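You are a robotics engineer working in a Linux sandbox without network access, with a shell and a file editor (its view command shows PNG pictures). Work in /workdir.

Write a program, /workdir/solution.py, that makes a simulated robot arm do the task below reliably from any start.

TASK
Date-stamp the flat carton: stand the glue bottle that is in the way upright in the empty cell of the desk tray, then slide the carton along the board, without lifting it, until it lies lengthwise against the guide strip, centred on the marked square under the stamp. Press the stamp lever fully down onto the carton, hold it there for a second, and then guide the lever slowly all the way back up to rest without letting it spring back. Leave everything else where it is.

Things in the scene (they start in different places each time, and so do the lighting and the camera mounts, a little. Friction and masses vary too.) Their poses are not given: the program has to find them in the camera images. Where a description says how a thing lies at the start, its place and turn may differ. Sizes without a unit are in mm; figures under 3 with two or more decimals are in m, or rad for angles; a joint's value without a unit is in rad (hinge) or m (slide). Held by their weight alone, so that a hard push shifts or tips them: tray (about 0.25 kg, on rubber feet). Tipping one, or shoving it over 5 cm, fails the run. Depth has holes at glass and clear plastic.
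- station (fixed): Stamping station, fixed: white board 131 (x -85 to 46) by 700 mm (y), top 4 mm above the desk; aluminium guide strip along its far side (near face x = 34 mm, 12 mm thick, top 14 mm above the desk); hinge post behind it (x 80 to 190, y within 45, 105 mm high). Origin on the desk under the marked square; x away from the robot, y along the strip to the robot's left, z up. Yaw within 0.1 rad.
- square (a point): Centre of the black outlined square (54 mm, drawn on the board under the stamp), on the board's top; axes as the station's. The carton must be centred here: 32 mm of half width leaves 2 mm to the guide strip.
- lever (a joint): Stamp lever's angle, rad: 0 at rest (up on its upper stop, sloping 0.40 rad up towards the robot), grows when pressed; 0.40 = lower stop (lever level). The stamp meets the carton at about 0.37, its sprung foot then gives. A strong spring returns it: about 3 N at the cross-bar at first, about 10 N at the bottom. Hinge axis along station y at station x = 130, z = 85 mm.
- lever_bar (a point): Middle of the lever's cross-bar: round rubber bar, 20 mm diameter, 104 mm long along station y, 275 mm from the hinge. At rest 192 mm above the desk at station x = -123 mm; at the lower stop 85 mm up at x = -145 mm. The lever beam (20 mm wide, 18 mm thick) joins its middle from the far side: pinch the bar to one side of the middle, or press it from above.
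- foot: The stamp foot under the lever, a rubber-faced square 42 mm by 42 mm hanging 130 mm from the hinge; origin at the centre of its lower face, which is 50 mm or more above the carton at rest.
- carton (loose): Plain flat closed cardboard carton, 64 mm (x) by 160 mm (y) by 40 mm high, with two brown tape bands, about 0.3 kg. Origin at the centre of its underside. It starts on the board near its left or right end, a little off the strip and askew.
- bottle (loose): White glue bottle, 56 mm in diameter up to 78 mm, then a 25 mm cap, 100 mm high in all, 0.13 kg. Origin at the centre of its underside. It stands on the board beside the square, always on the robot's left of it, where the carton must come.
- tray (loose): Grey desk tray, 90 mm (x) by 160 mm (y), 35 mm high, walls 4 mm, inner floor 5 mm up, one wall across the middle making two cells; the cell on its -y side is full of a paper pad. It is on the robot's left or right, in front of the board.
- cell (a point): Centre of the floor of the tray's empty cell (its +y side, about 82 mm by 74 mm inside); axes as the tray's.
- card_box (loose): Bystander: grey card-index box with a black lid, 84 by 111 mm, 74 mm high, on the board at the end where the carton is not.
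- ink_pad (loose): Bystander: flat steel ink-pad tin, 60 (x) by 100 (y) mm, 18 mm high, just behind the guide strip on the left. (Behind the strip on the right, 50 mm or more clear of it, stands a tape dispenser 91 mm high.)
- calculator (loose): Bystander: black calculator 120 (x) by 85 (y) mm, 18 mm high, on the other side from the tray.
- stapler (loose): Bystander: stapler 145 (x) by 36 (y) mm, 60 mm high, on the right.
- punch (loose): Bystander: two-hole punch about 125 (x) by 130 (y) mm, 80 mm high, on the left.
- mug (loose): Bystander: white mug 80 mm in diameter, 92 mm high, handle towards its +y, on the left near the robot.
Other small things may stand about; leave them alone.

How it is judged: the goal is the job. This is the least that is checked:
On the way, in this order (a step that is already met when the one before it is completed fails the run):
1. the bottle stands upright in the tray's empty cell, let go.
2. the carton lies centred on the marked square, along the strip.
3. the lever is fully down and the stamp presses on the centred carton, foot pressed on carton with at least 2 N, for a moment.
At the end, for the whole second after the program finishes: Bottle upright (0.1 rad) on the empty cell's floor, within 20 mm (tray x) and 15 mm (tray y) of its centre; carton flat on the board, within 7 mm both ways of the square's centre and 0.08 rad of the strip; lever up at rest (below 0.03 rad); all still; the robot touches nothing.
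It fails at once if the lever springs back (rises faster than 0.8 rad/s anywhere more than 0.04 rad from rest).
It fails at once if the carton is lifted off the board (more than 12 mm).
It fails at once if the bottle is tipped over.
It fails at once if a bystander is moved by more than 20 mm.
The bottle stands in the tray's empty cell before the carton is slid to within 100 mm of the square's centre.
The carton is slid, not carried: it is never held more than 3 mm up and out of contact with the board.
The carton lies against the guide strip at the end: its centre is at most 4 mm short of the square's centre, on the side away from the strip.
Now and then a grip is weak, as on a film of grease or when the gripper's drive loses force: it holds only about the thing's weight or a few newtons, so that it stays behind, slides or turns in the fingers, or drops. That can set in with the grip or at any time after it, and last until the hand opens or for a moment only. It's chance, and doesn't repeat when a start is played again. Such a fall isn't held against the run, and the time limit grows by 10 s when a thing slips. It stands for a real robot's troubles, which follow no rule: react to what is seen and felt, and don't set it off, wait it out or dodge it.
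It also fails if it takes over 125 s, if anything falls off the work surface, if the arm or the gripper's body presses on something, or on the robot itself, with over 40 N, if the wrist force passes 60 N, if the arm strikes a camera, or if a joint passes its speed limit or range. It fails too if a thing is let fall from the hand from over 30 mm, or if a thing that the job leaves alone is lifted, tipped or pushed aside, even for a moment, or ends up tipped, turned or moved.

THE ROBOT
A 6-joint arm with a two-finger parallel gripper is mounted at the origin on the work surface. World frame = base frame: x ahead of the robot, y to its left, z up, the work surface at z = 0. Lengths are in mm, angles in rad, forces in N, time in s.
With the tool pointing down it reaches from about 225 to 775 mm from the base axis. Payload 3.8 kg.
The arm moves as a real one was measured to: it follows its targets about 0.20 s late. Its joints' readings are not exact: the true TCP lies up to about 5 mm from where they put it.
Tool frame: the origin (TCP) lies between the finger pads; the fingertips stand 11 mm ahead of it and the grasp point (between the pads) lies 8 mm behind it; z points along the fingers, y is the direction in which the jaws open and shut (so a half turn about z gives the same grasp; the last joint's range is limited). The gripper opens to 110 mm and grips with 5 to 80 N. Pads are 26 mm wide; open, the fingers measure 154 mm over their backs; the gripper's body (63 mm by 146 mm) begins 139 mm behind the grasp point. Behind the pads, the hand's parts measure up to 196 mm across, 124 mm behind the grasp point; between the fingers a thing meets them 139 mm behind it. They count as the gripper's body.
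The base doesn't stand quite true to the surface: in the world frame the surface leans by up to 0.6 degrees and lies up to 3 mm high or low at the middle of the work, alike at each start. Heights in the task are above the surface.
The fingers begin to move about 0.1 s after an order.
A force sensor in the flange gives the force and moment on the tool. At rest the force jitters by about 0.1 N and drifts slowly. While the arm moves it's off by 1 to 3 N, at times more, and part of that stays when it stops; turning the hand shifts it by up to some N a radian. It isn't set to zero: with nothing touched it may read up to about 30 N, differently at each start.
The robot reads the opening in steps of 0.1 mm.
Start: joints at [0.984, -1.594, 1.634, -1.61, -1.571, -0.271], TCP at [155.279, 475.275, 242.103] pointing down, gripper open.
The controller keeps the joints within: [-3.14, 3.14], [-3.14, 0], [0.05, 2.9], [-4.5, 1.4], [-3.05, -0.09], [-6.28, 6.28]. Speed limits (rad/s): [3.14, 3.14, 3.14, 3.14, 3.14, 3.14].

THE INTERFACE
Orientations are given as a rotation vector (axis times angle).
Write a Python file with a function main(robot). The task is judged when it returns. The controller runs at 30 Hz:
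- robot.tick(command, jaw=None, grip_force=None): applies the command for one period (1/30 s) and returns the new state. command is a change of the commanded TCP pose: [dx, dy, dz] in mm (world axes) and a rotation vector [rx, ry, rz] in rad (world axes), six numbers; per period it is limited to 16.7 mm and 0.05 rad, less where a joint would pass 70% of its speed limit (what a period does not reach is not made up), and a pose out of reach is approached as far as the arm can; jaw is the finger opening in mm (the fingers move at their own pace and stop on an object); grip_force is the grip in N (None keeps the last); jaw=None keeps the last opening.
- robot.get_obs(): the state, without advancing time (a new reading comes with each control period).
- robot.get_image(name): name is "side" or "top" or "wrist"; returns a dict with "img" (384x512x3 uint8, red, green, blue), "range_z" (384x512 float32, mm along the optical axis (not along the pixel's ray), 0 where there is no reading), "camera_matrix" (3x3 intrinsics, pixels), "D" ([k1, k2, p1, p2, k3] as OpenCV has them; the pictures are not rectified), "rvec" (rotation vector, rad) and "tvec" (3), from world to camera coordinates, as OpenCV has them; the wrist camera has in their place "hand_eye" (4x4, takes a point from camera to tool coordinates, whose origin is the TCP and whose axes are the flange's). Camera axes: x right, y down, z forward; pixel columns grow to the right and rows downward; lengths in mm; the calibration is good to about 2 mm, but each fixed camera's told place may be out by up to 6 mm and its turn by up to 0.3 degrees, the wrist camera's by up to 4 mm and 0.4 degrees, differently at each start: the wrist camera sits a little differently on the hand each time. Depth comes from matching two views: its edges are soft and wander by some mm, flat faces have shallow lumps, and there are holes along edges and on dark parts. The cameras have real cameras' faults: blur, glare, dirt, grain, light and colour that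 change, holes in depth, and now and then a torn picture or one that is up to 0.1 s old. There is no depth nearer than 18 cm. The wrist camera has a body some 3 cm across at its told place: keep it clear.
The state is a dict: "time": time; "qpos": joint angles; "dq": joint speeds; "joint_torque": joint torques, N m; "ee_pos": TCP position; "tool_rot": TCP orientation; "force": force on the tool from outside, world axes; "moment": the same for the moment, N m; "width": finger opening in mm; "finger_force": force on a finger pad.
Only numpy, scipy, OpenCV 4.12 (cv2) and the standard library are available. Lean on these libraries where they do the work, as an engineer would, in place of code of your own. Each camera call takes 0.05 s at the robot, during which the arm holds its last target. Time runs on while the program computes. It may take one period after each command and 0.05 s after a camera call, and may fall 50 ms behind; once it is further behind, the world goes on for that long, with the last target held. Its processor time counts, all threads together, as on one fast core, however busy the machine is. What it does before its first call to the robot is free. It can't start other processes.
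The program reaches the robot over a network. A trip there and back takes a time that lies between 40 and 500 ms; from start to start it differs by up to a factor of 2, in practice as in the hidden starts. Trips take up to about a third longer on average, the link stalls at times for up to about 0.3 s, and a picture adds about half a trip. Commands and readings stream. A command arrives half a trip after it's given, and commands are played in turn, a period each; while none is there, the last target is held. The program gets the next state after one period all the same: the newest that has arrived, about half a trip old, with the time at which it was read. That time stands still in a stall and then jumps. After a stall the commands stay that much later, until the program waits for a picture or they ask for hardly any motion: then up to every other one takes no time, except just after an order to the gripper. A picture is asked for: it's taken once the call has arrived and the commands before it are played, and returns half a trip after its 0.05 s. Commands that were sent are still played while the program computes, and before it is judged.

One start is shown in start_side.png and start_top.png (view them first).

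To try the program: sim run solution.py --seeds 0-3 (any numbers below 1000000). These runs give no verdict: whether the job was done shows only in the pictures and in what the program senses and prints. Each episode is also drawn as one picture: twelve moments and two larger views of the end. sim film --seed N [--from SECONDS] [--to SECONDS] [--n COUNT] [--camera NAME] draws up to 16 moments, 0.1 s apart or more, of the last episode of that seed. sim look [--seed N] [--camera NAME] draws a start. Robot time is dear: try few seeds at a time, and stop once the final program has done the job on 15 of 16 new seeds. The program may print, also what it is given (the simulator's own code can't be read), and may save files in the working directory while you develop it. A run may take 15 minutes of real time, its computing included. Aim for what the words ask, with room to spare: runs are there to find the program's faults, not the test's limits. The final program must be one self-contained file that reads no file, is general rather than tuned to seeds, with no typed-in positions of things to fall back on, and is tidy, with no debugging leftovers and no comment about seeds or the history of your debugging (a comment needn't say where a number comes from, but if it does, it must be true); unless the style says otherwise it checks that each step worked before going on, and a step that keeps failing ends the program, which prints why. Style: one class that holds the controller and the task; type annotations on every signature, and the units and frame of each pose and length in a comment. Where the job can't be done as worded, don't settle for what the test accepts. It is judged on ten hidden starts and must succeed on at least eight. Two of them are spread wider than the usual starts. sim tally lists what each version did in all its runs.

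View /workdir/start_side.png

View /workdir/start_top.png

```bash
cd /workdir; ls -la; sim --help; sim run --help; sim film --help; sim look --help; nproc; python3 -c "import matplotlib; print(matplotlib.__version__)"; python3 --version
```

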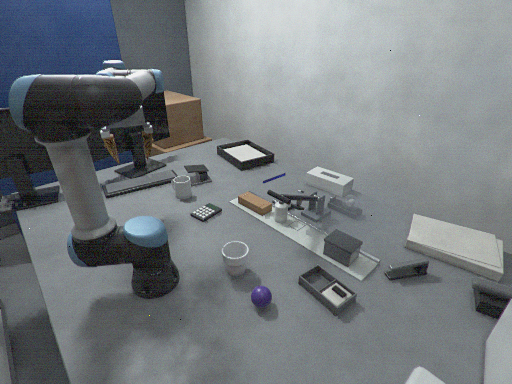

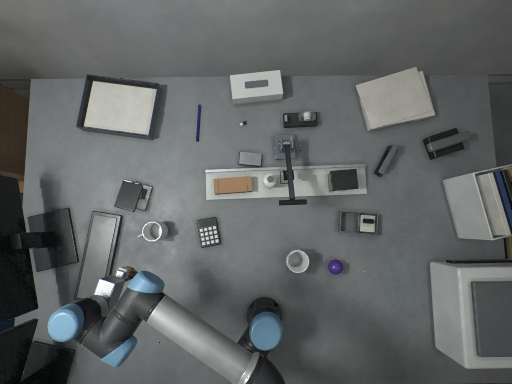

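```text
total 612
drwxr-xr-x  3 agent agent   4096 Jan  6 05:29 .
drwxr-xr-x 23 root  root    4096 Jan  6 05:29 ..
drwxr-xr-x  2 agent agent   4096 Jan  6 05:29 pics
-rw-r--r--  1 agent agent 383469 Jan  1  1970 start_side.png
-rw-r--r--  1 agent agent 226527 Jan  1  1970 start_top.png
usage: sim [-h] {run,look,film,tally} ...

positional arguments:
  {run,look,film,tally}

options:
  -h, --help            show this help message and exit
usage: sim run [-h] [--seeds SEEDS] [--film] program

positional arguments:
  program

options:
  -h, --help     show this help message and exit
  --seeds SEEDS
  --film
usage: sim film [-h] [--seed SEED] [--from START] [--to STOP] [--n N]
                [--camera CAMERA]

options:
  -h, --help       show this help message and exit
  --seed SEED
  --from START
  --to STOP
  --n N
  --camera CAMERA
usage: sim look [-h] [--seed SEED] [--camera CAMERA]

options:
  -h, --help       show this help message and exit
  --seed SEED
  --camera CAMERA
4
Python 3.13.15
Traceback (most recent call last):
  File "<string>", line 1, in <module>
    import matplotlib; print(matplotlib.__version__)
    ^^^^^^^^^^^^^^^^^
ModuleNotFoundError: No module named 'matplotlib'
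```

```bash
cd /workdir; python3 -c "
import cv2
a=cv2.imread('start_top.png');print(a.shape)
cv2.imwrite('pics/t.png',cv2.resize(a[100:290,170:410],None,fx=5,fy=5,interpolation=cv2.INTER_CUBIC))
a=cv2.imread('start_side.png')
cv2.imwrite('pics/s.png',cv2.resize(a[150:330,180:420],None,fx=5,fy=5,interpolation=cv2.INTER_CUBIC))
"; sim look --seed 1; sim look --seed 2 --camera wrist; sim tally; ls pics
```

View /workdir/pics/t.png

View /workdir/pics/s.png

```text
(384, 512, 3)
picture: /workdir/pics/look_1.png
picture: /workdir/pics/look_2.png
no runs yet
look_1.png
look_2.png
s.png
t.png
```

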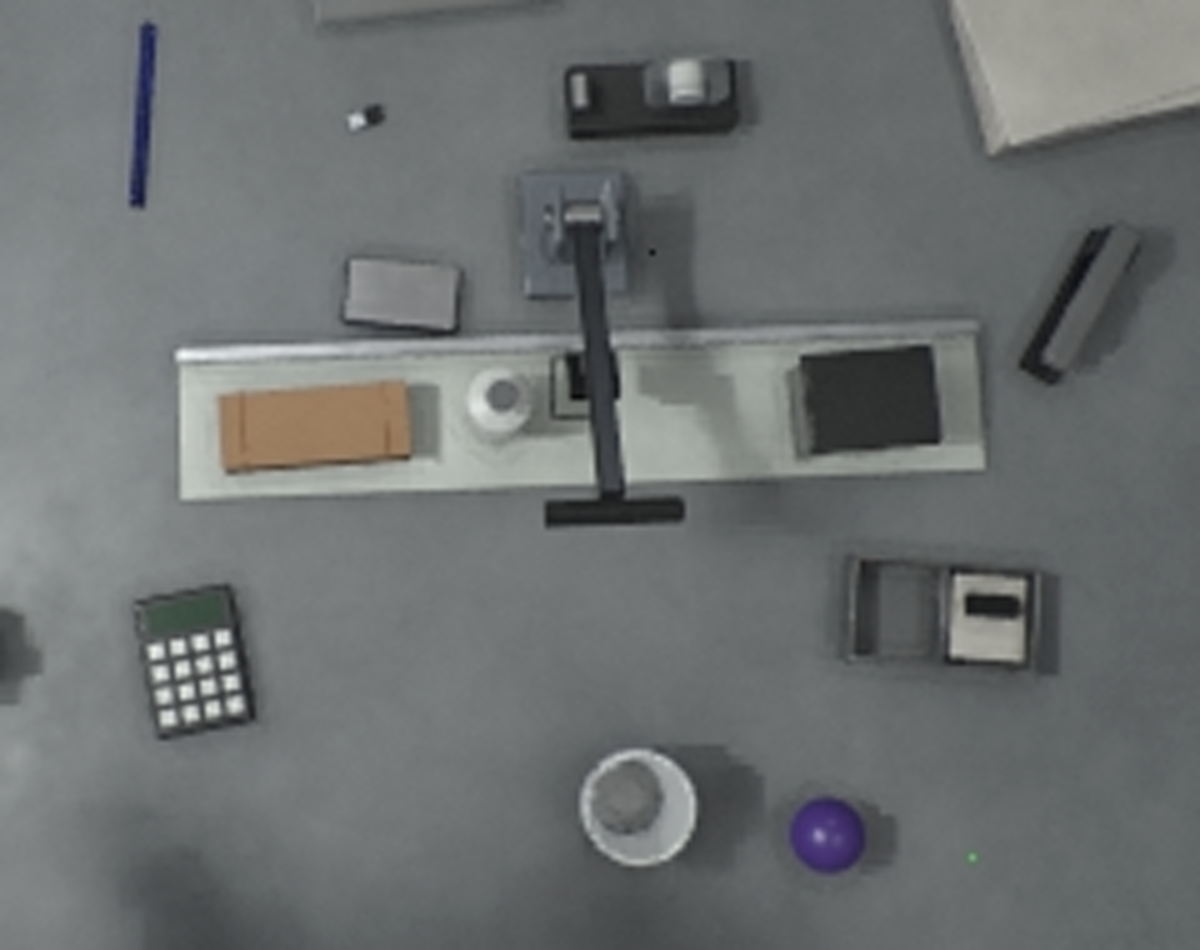

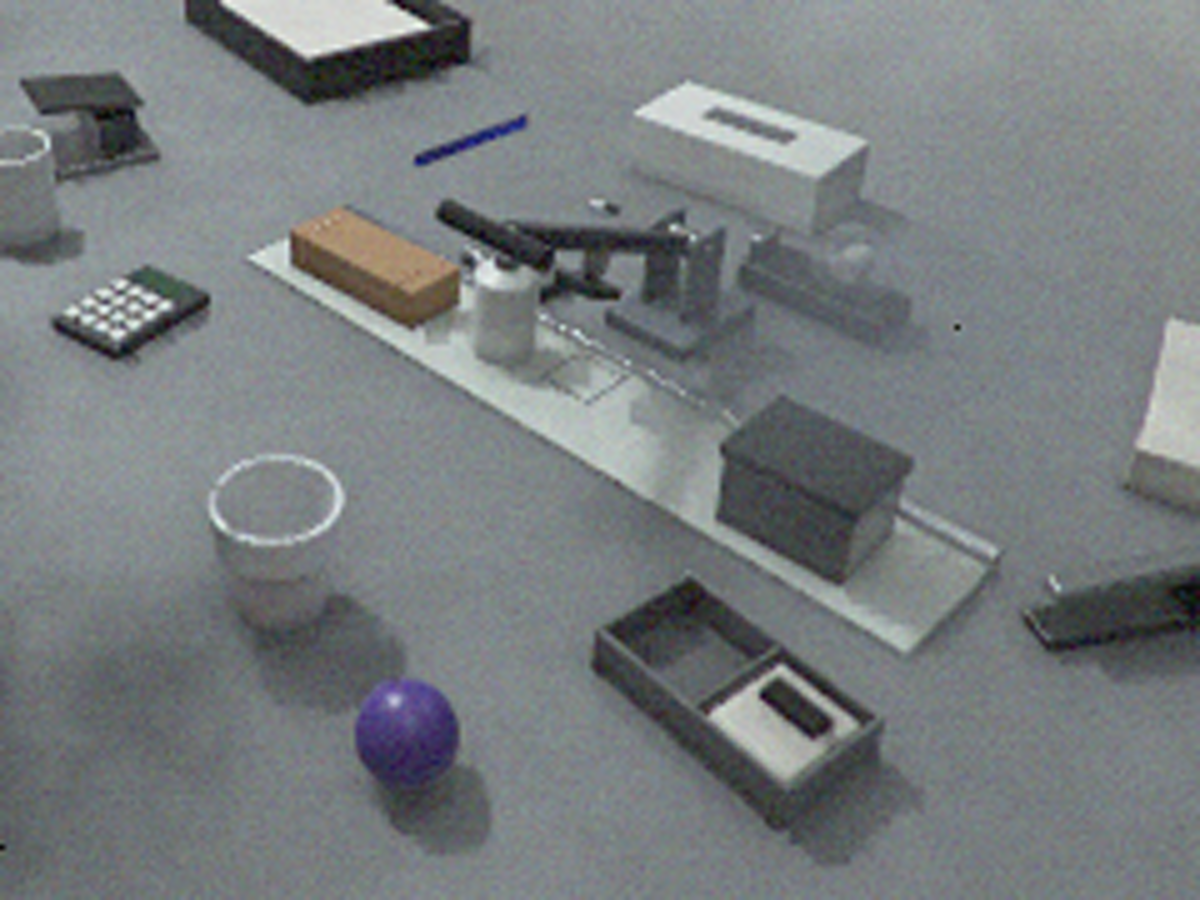

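View /workdir/pics/look_1.png

View /workdir/pics/look_2.png

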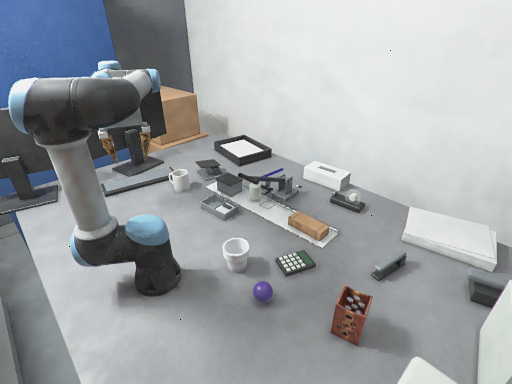

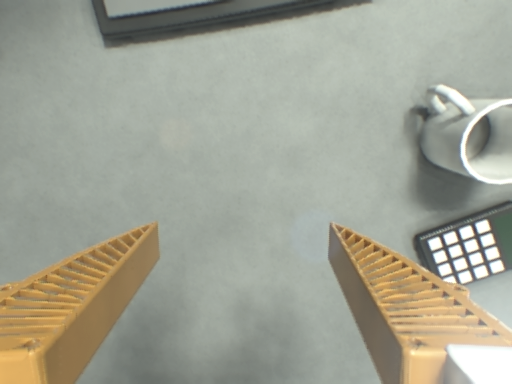

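```bash
cd /workdir; mkdir -p data; cat > probe0.py <<'E'
import numpy as np, pickle, time
def main(robot):
    o=robot.get_obs(); print(o)
    d={'obs':o}
    for n in ('top','side','wrist'):
        im=robot.get_image(n); d[n]=im
        print(n,{k:v for k,v in im.items() if k not in('img','range_z')}, robot.get_obs()['time'])
    for i in range(5): print(robot.tick([0]*6)['time'])
    pickle.dump(d,open('data/p0_%d.pkl'%int(time.time()*1000%1e8),'wb'))
E
sim run probe0.py --seeds 0; ls data pics
```

```text
seed 0: ran (3.0 s)
  peaks (forces smoothed over 0.04 s; joint_speed as a share of its limit): {'wrist_N': 0.02, 'joint_speed': 0.0}
  printed:
    {'time': 0.0, 'qpos': array([ 0.983676, -1.59432 ,  1.63386 , -1.610292, -1.5708  , -0.27138 ]), 'dq': array([ 0.00073644, -0.00027345, -0.0012867 , -0.00086956, -0.00050024,
           -0.00011672]), 'joint_torque': array([ 1.77387804e-01, -2.33888295e+01, -2.45369956e+01, -2.86952054e+00,
           -1.55512576e-02,  2.64474087e-02]), 'ee_pos': array([155.27631176, 475.25026015, 242.0823418 ]), 'tool_rot': array([ 1.84454840e+00, -2.54302824e+00,  2.96844825e-05]), 'force': array([  4.00462536,   7.41675169, -12.40518843]), 'moment': array([ 0.32102411, -0.03893924,  0.08192381]), 'finger_force': 0.0, 'width': 110.55599999999998}
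    top {'camera_matrix': array([[313.928,   0.   , 257.972],
           [  0.   , 313.528, 191.516],
           [  0.   ,   0.   ,   1.   ]]), 'D': array([-5.412e-02,  6.110e-02, -9.800e-04, -9.000e-05, -2.060e-02]), 'rvec': array([ 2.17255198, -2.14939354,  0.11224437]), 'tvec': array([  21.3766377 ,  511.25831993, 1289.99610391])} 0.3333
    side {'camera_matrix': array([[292.944,   0.   , 257.092],
           [  0.   , 292.984, 187.996],
           [  0.   ,   0.   ,   1.   ]]), 'D': array([-0.03299,  0.0374 ,  0.00034, -0.00014, -0.01302]), 'rvec': array([ 1.95919455, -0.81910324,  0.45698916]), 'tvec': array([-336.11253794,  301.08528143,  988.49272729])} 0.7917
    wrist {'camera_matrix': array([[361.024,   0.   , 260.14 ],
           [  0.   , 361.024, 195.86 ],
           [  0.   ,   0.   ,   1.   ]]), 'D': array([0.1177, 0.    , 0.    , 0.    , 0.    ]), 'hand_eye': array([[-1.87745596e-04,  9.67167323e-01,  2.54140383e-01,
            -8.38012546e+01],
           [-9.99999881e-01, -2.96179758e-04,  3.88406633e-04,
            -1.09150595e+01],
           [ 4.50925441e-04, -2.54140280e-01,  9.67167263e-01,
            -2.07938099e+02],
           [ 0.00000000e+00,  0.00000000e+00,  0.00000000e+00,
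             1.00000000e+00]])} 1.2417
    1.275
    1.3167
    1.3583
    1.375
    1.4083
seed 0 drawn, picture: /workdir/pics/film_1_0.png
1 run
data:
p0_13450999.pkl

pics:
film_1_0.png
look_1.png
look_2.png
s.png
t.png
```

```bash
cd /workdir; cat > tools.py <<'E'
import numpy as np, cv2, pickle, glob
from scipy.spatial.transform import Rotation as R
def cloud(im,obs=None):
    K,D=im['camera_matrix'],im['D']
    u,v=np.meshgrid(np.arange(512.),np.arange(384.))
    n=cv2.undistortPoints(np.stack([u,v],-1).reshape(-1,1,2),K,D).reshape(384,512,2)
    P=np.dstack([n,np.ones((384,512))])*im['range_z'][...,None]
    T=pose(im,obs)
    return P@T[:3,:3].T+T[:3,3], im['range_z']>0
def pose(im,obs):
    T=np.eye(4)
    if 'hand_eye' in im:
        T[:3,:3]=R.from_rotvec(obs['tool_rot']).as_matrix();T[:3,3]=obs['ee_pos'];return T@im['hand_eye']
    T[:3,:3]=R.from_rotvec(im['rvec']).as_matrix();T[:3,3]=im['tvec'];return np.linalg.inv(T)
def col(z,ok,lo,hi):
    c=cv2.applyColorMap(np.clip((z-lo)/(hi-lo)*255,0,255).astype(np.uint8),cv2.COLORMAP_TURBO);c[~ok]=0;return c
E
python3 -c "
from tools import *
d=pickle.load(open(glob.glob('data/p0*')[0],'rb'))
P,ok=cloud(d['top']);print(pose(d['top'],None),pose(d['side'],None))
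c=col(P[...,2],ok,-20,120)
cv2.imwrite('pics/t.png',cv2.resize(c[100:290,170:410],None,fx=5,fy=5,interpolation=cv2.INTER_NEAREST))
for u,v in [(286,178),(270,180),(233,185),(350,222),(297,262),(292,202),(206,185),(367,180)]: print(u,v,P[v,u])
P,ok=cloud(d['wrist'],d['obs'])
cv2.imwrite('pics/s.png',np.hstack([d['wrist']['img'][...,::-1],col(P[...,2],ok,-10,30)]))
"
```

View /workdir/pics/t.png

View /workdir/pics/s.png

```text
[[ 1.10769085e-02 -9.93801745e-01  1.10613717e-01  3.65161359e+02]
 [-9.99917530e-01 -1.02897406e-02  7.68469626e-03  1.67223621e+01]
 [-6.49887808e-03 -1.10689718e-01 -9.93833764e-01  1.33877165e+03]
 [ 0.00000000e+00  0.00000000e+00  0.00000000e+00  1.00000000e+00]] [[ 7.08045608e-01 -3.59073691e-01  6.08060443e-01 -2.54968516e+02]
 [-7.06031395e-01 -3.43104367e-01  6.19515184e-01 -7.46388583e+02]
 [-1.38234105e-02 -8.67954767e-01 -4.96450838e-01  7.47420227e+02]
 [ 0.00000000e+00  0.00000000e+00  0.00000000e+00  1.00000000e+00]]
286 178 [565.9575363  -88.82381173  52.21103268]
270 180 [562.22898699 -23.68495424  16.42789428]
233 185 [539.17540935 133.45071265  16.15573553]
350 222 [ 386.79145507 -356.63046865   33.44453887]
297 262 [ 219.33441712 -138.31133896   15.17048748]
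292 202 [ 469.83977172 -118.05468841    8.40158038]
206 185 [537.16125682 247.50392693  22.58231108]
367 180 [ 567.84049446 -441.07080577    7.90600415]
```

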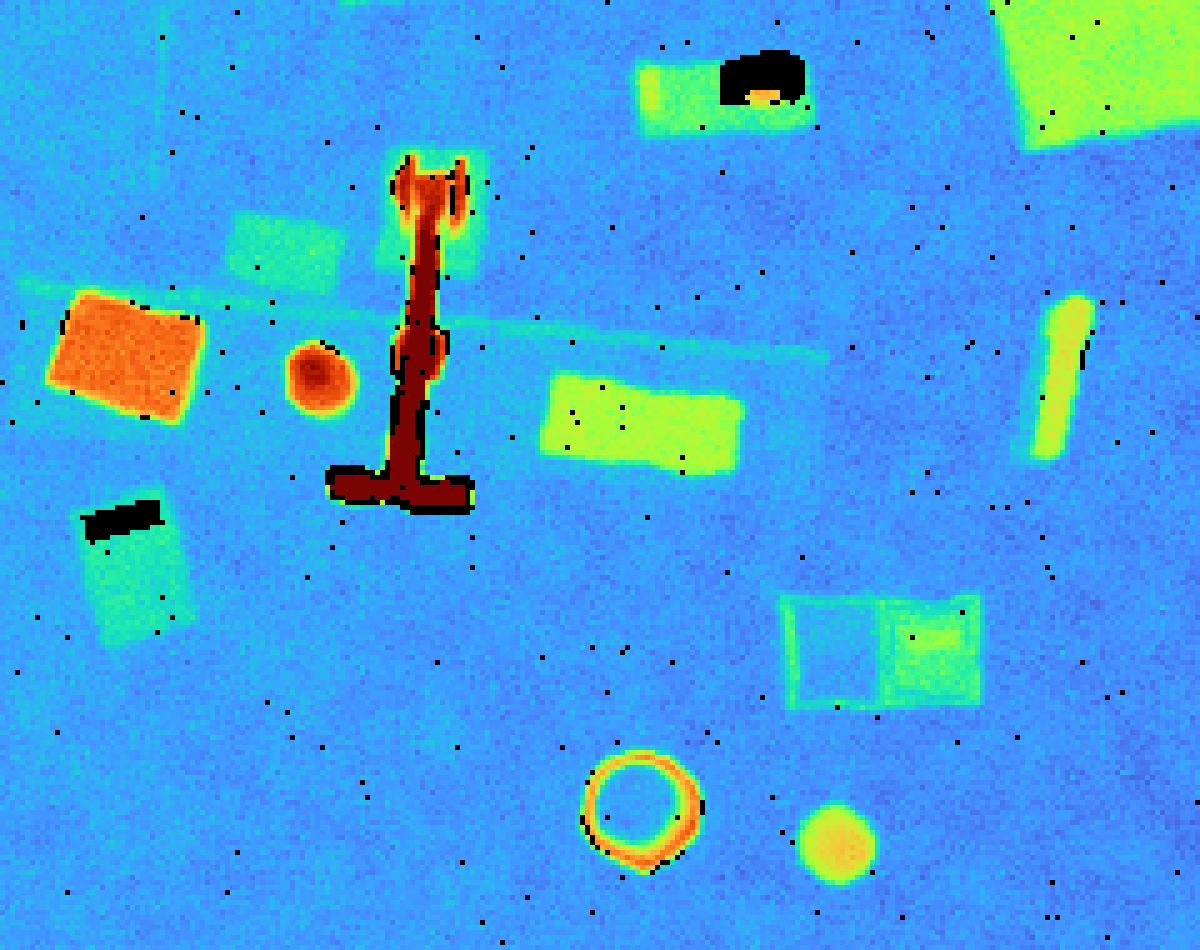

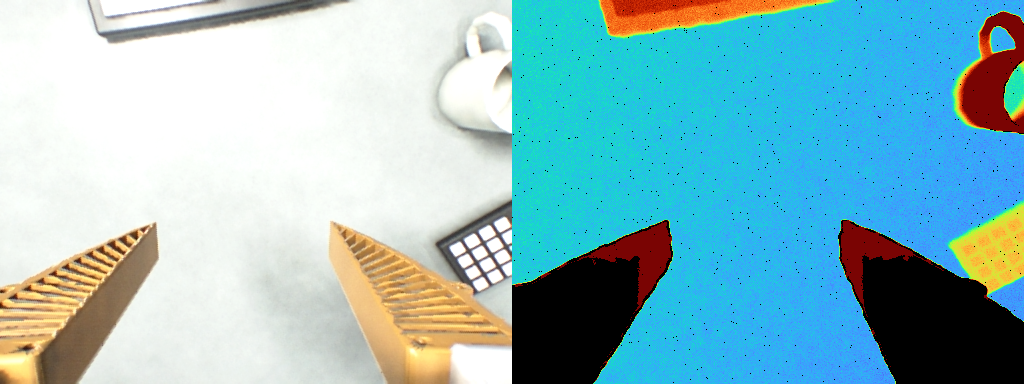

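```bash
cd /workdir; for s in $(seq 1 16); do sim look --seed $s --camera top >/dev/null; done; python3 -c "
import cv2,numpy as np
t=[cv2.resize(cv2.imread('pics/look_%d.png'%s)[100:300,130:410],None,fx=1.7,fy=1.7,interpolation=cv2.INTER_CUBIC) for s in range(1,17)]
cv2.imwrite('pics/t.png',np.vstack([np.hstack(t[i:i+4]) for i in range(0,16,4)]))"; sim tally
```

View /workdir/pics/t.png

```text
version 1, probe0.py: 1 runs, on seeds 0; peak wrist force 0 N, highest fall 0 mm, largest shift of a thing to be left alone 0 mm
The program as it stands hasn't run.
```

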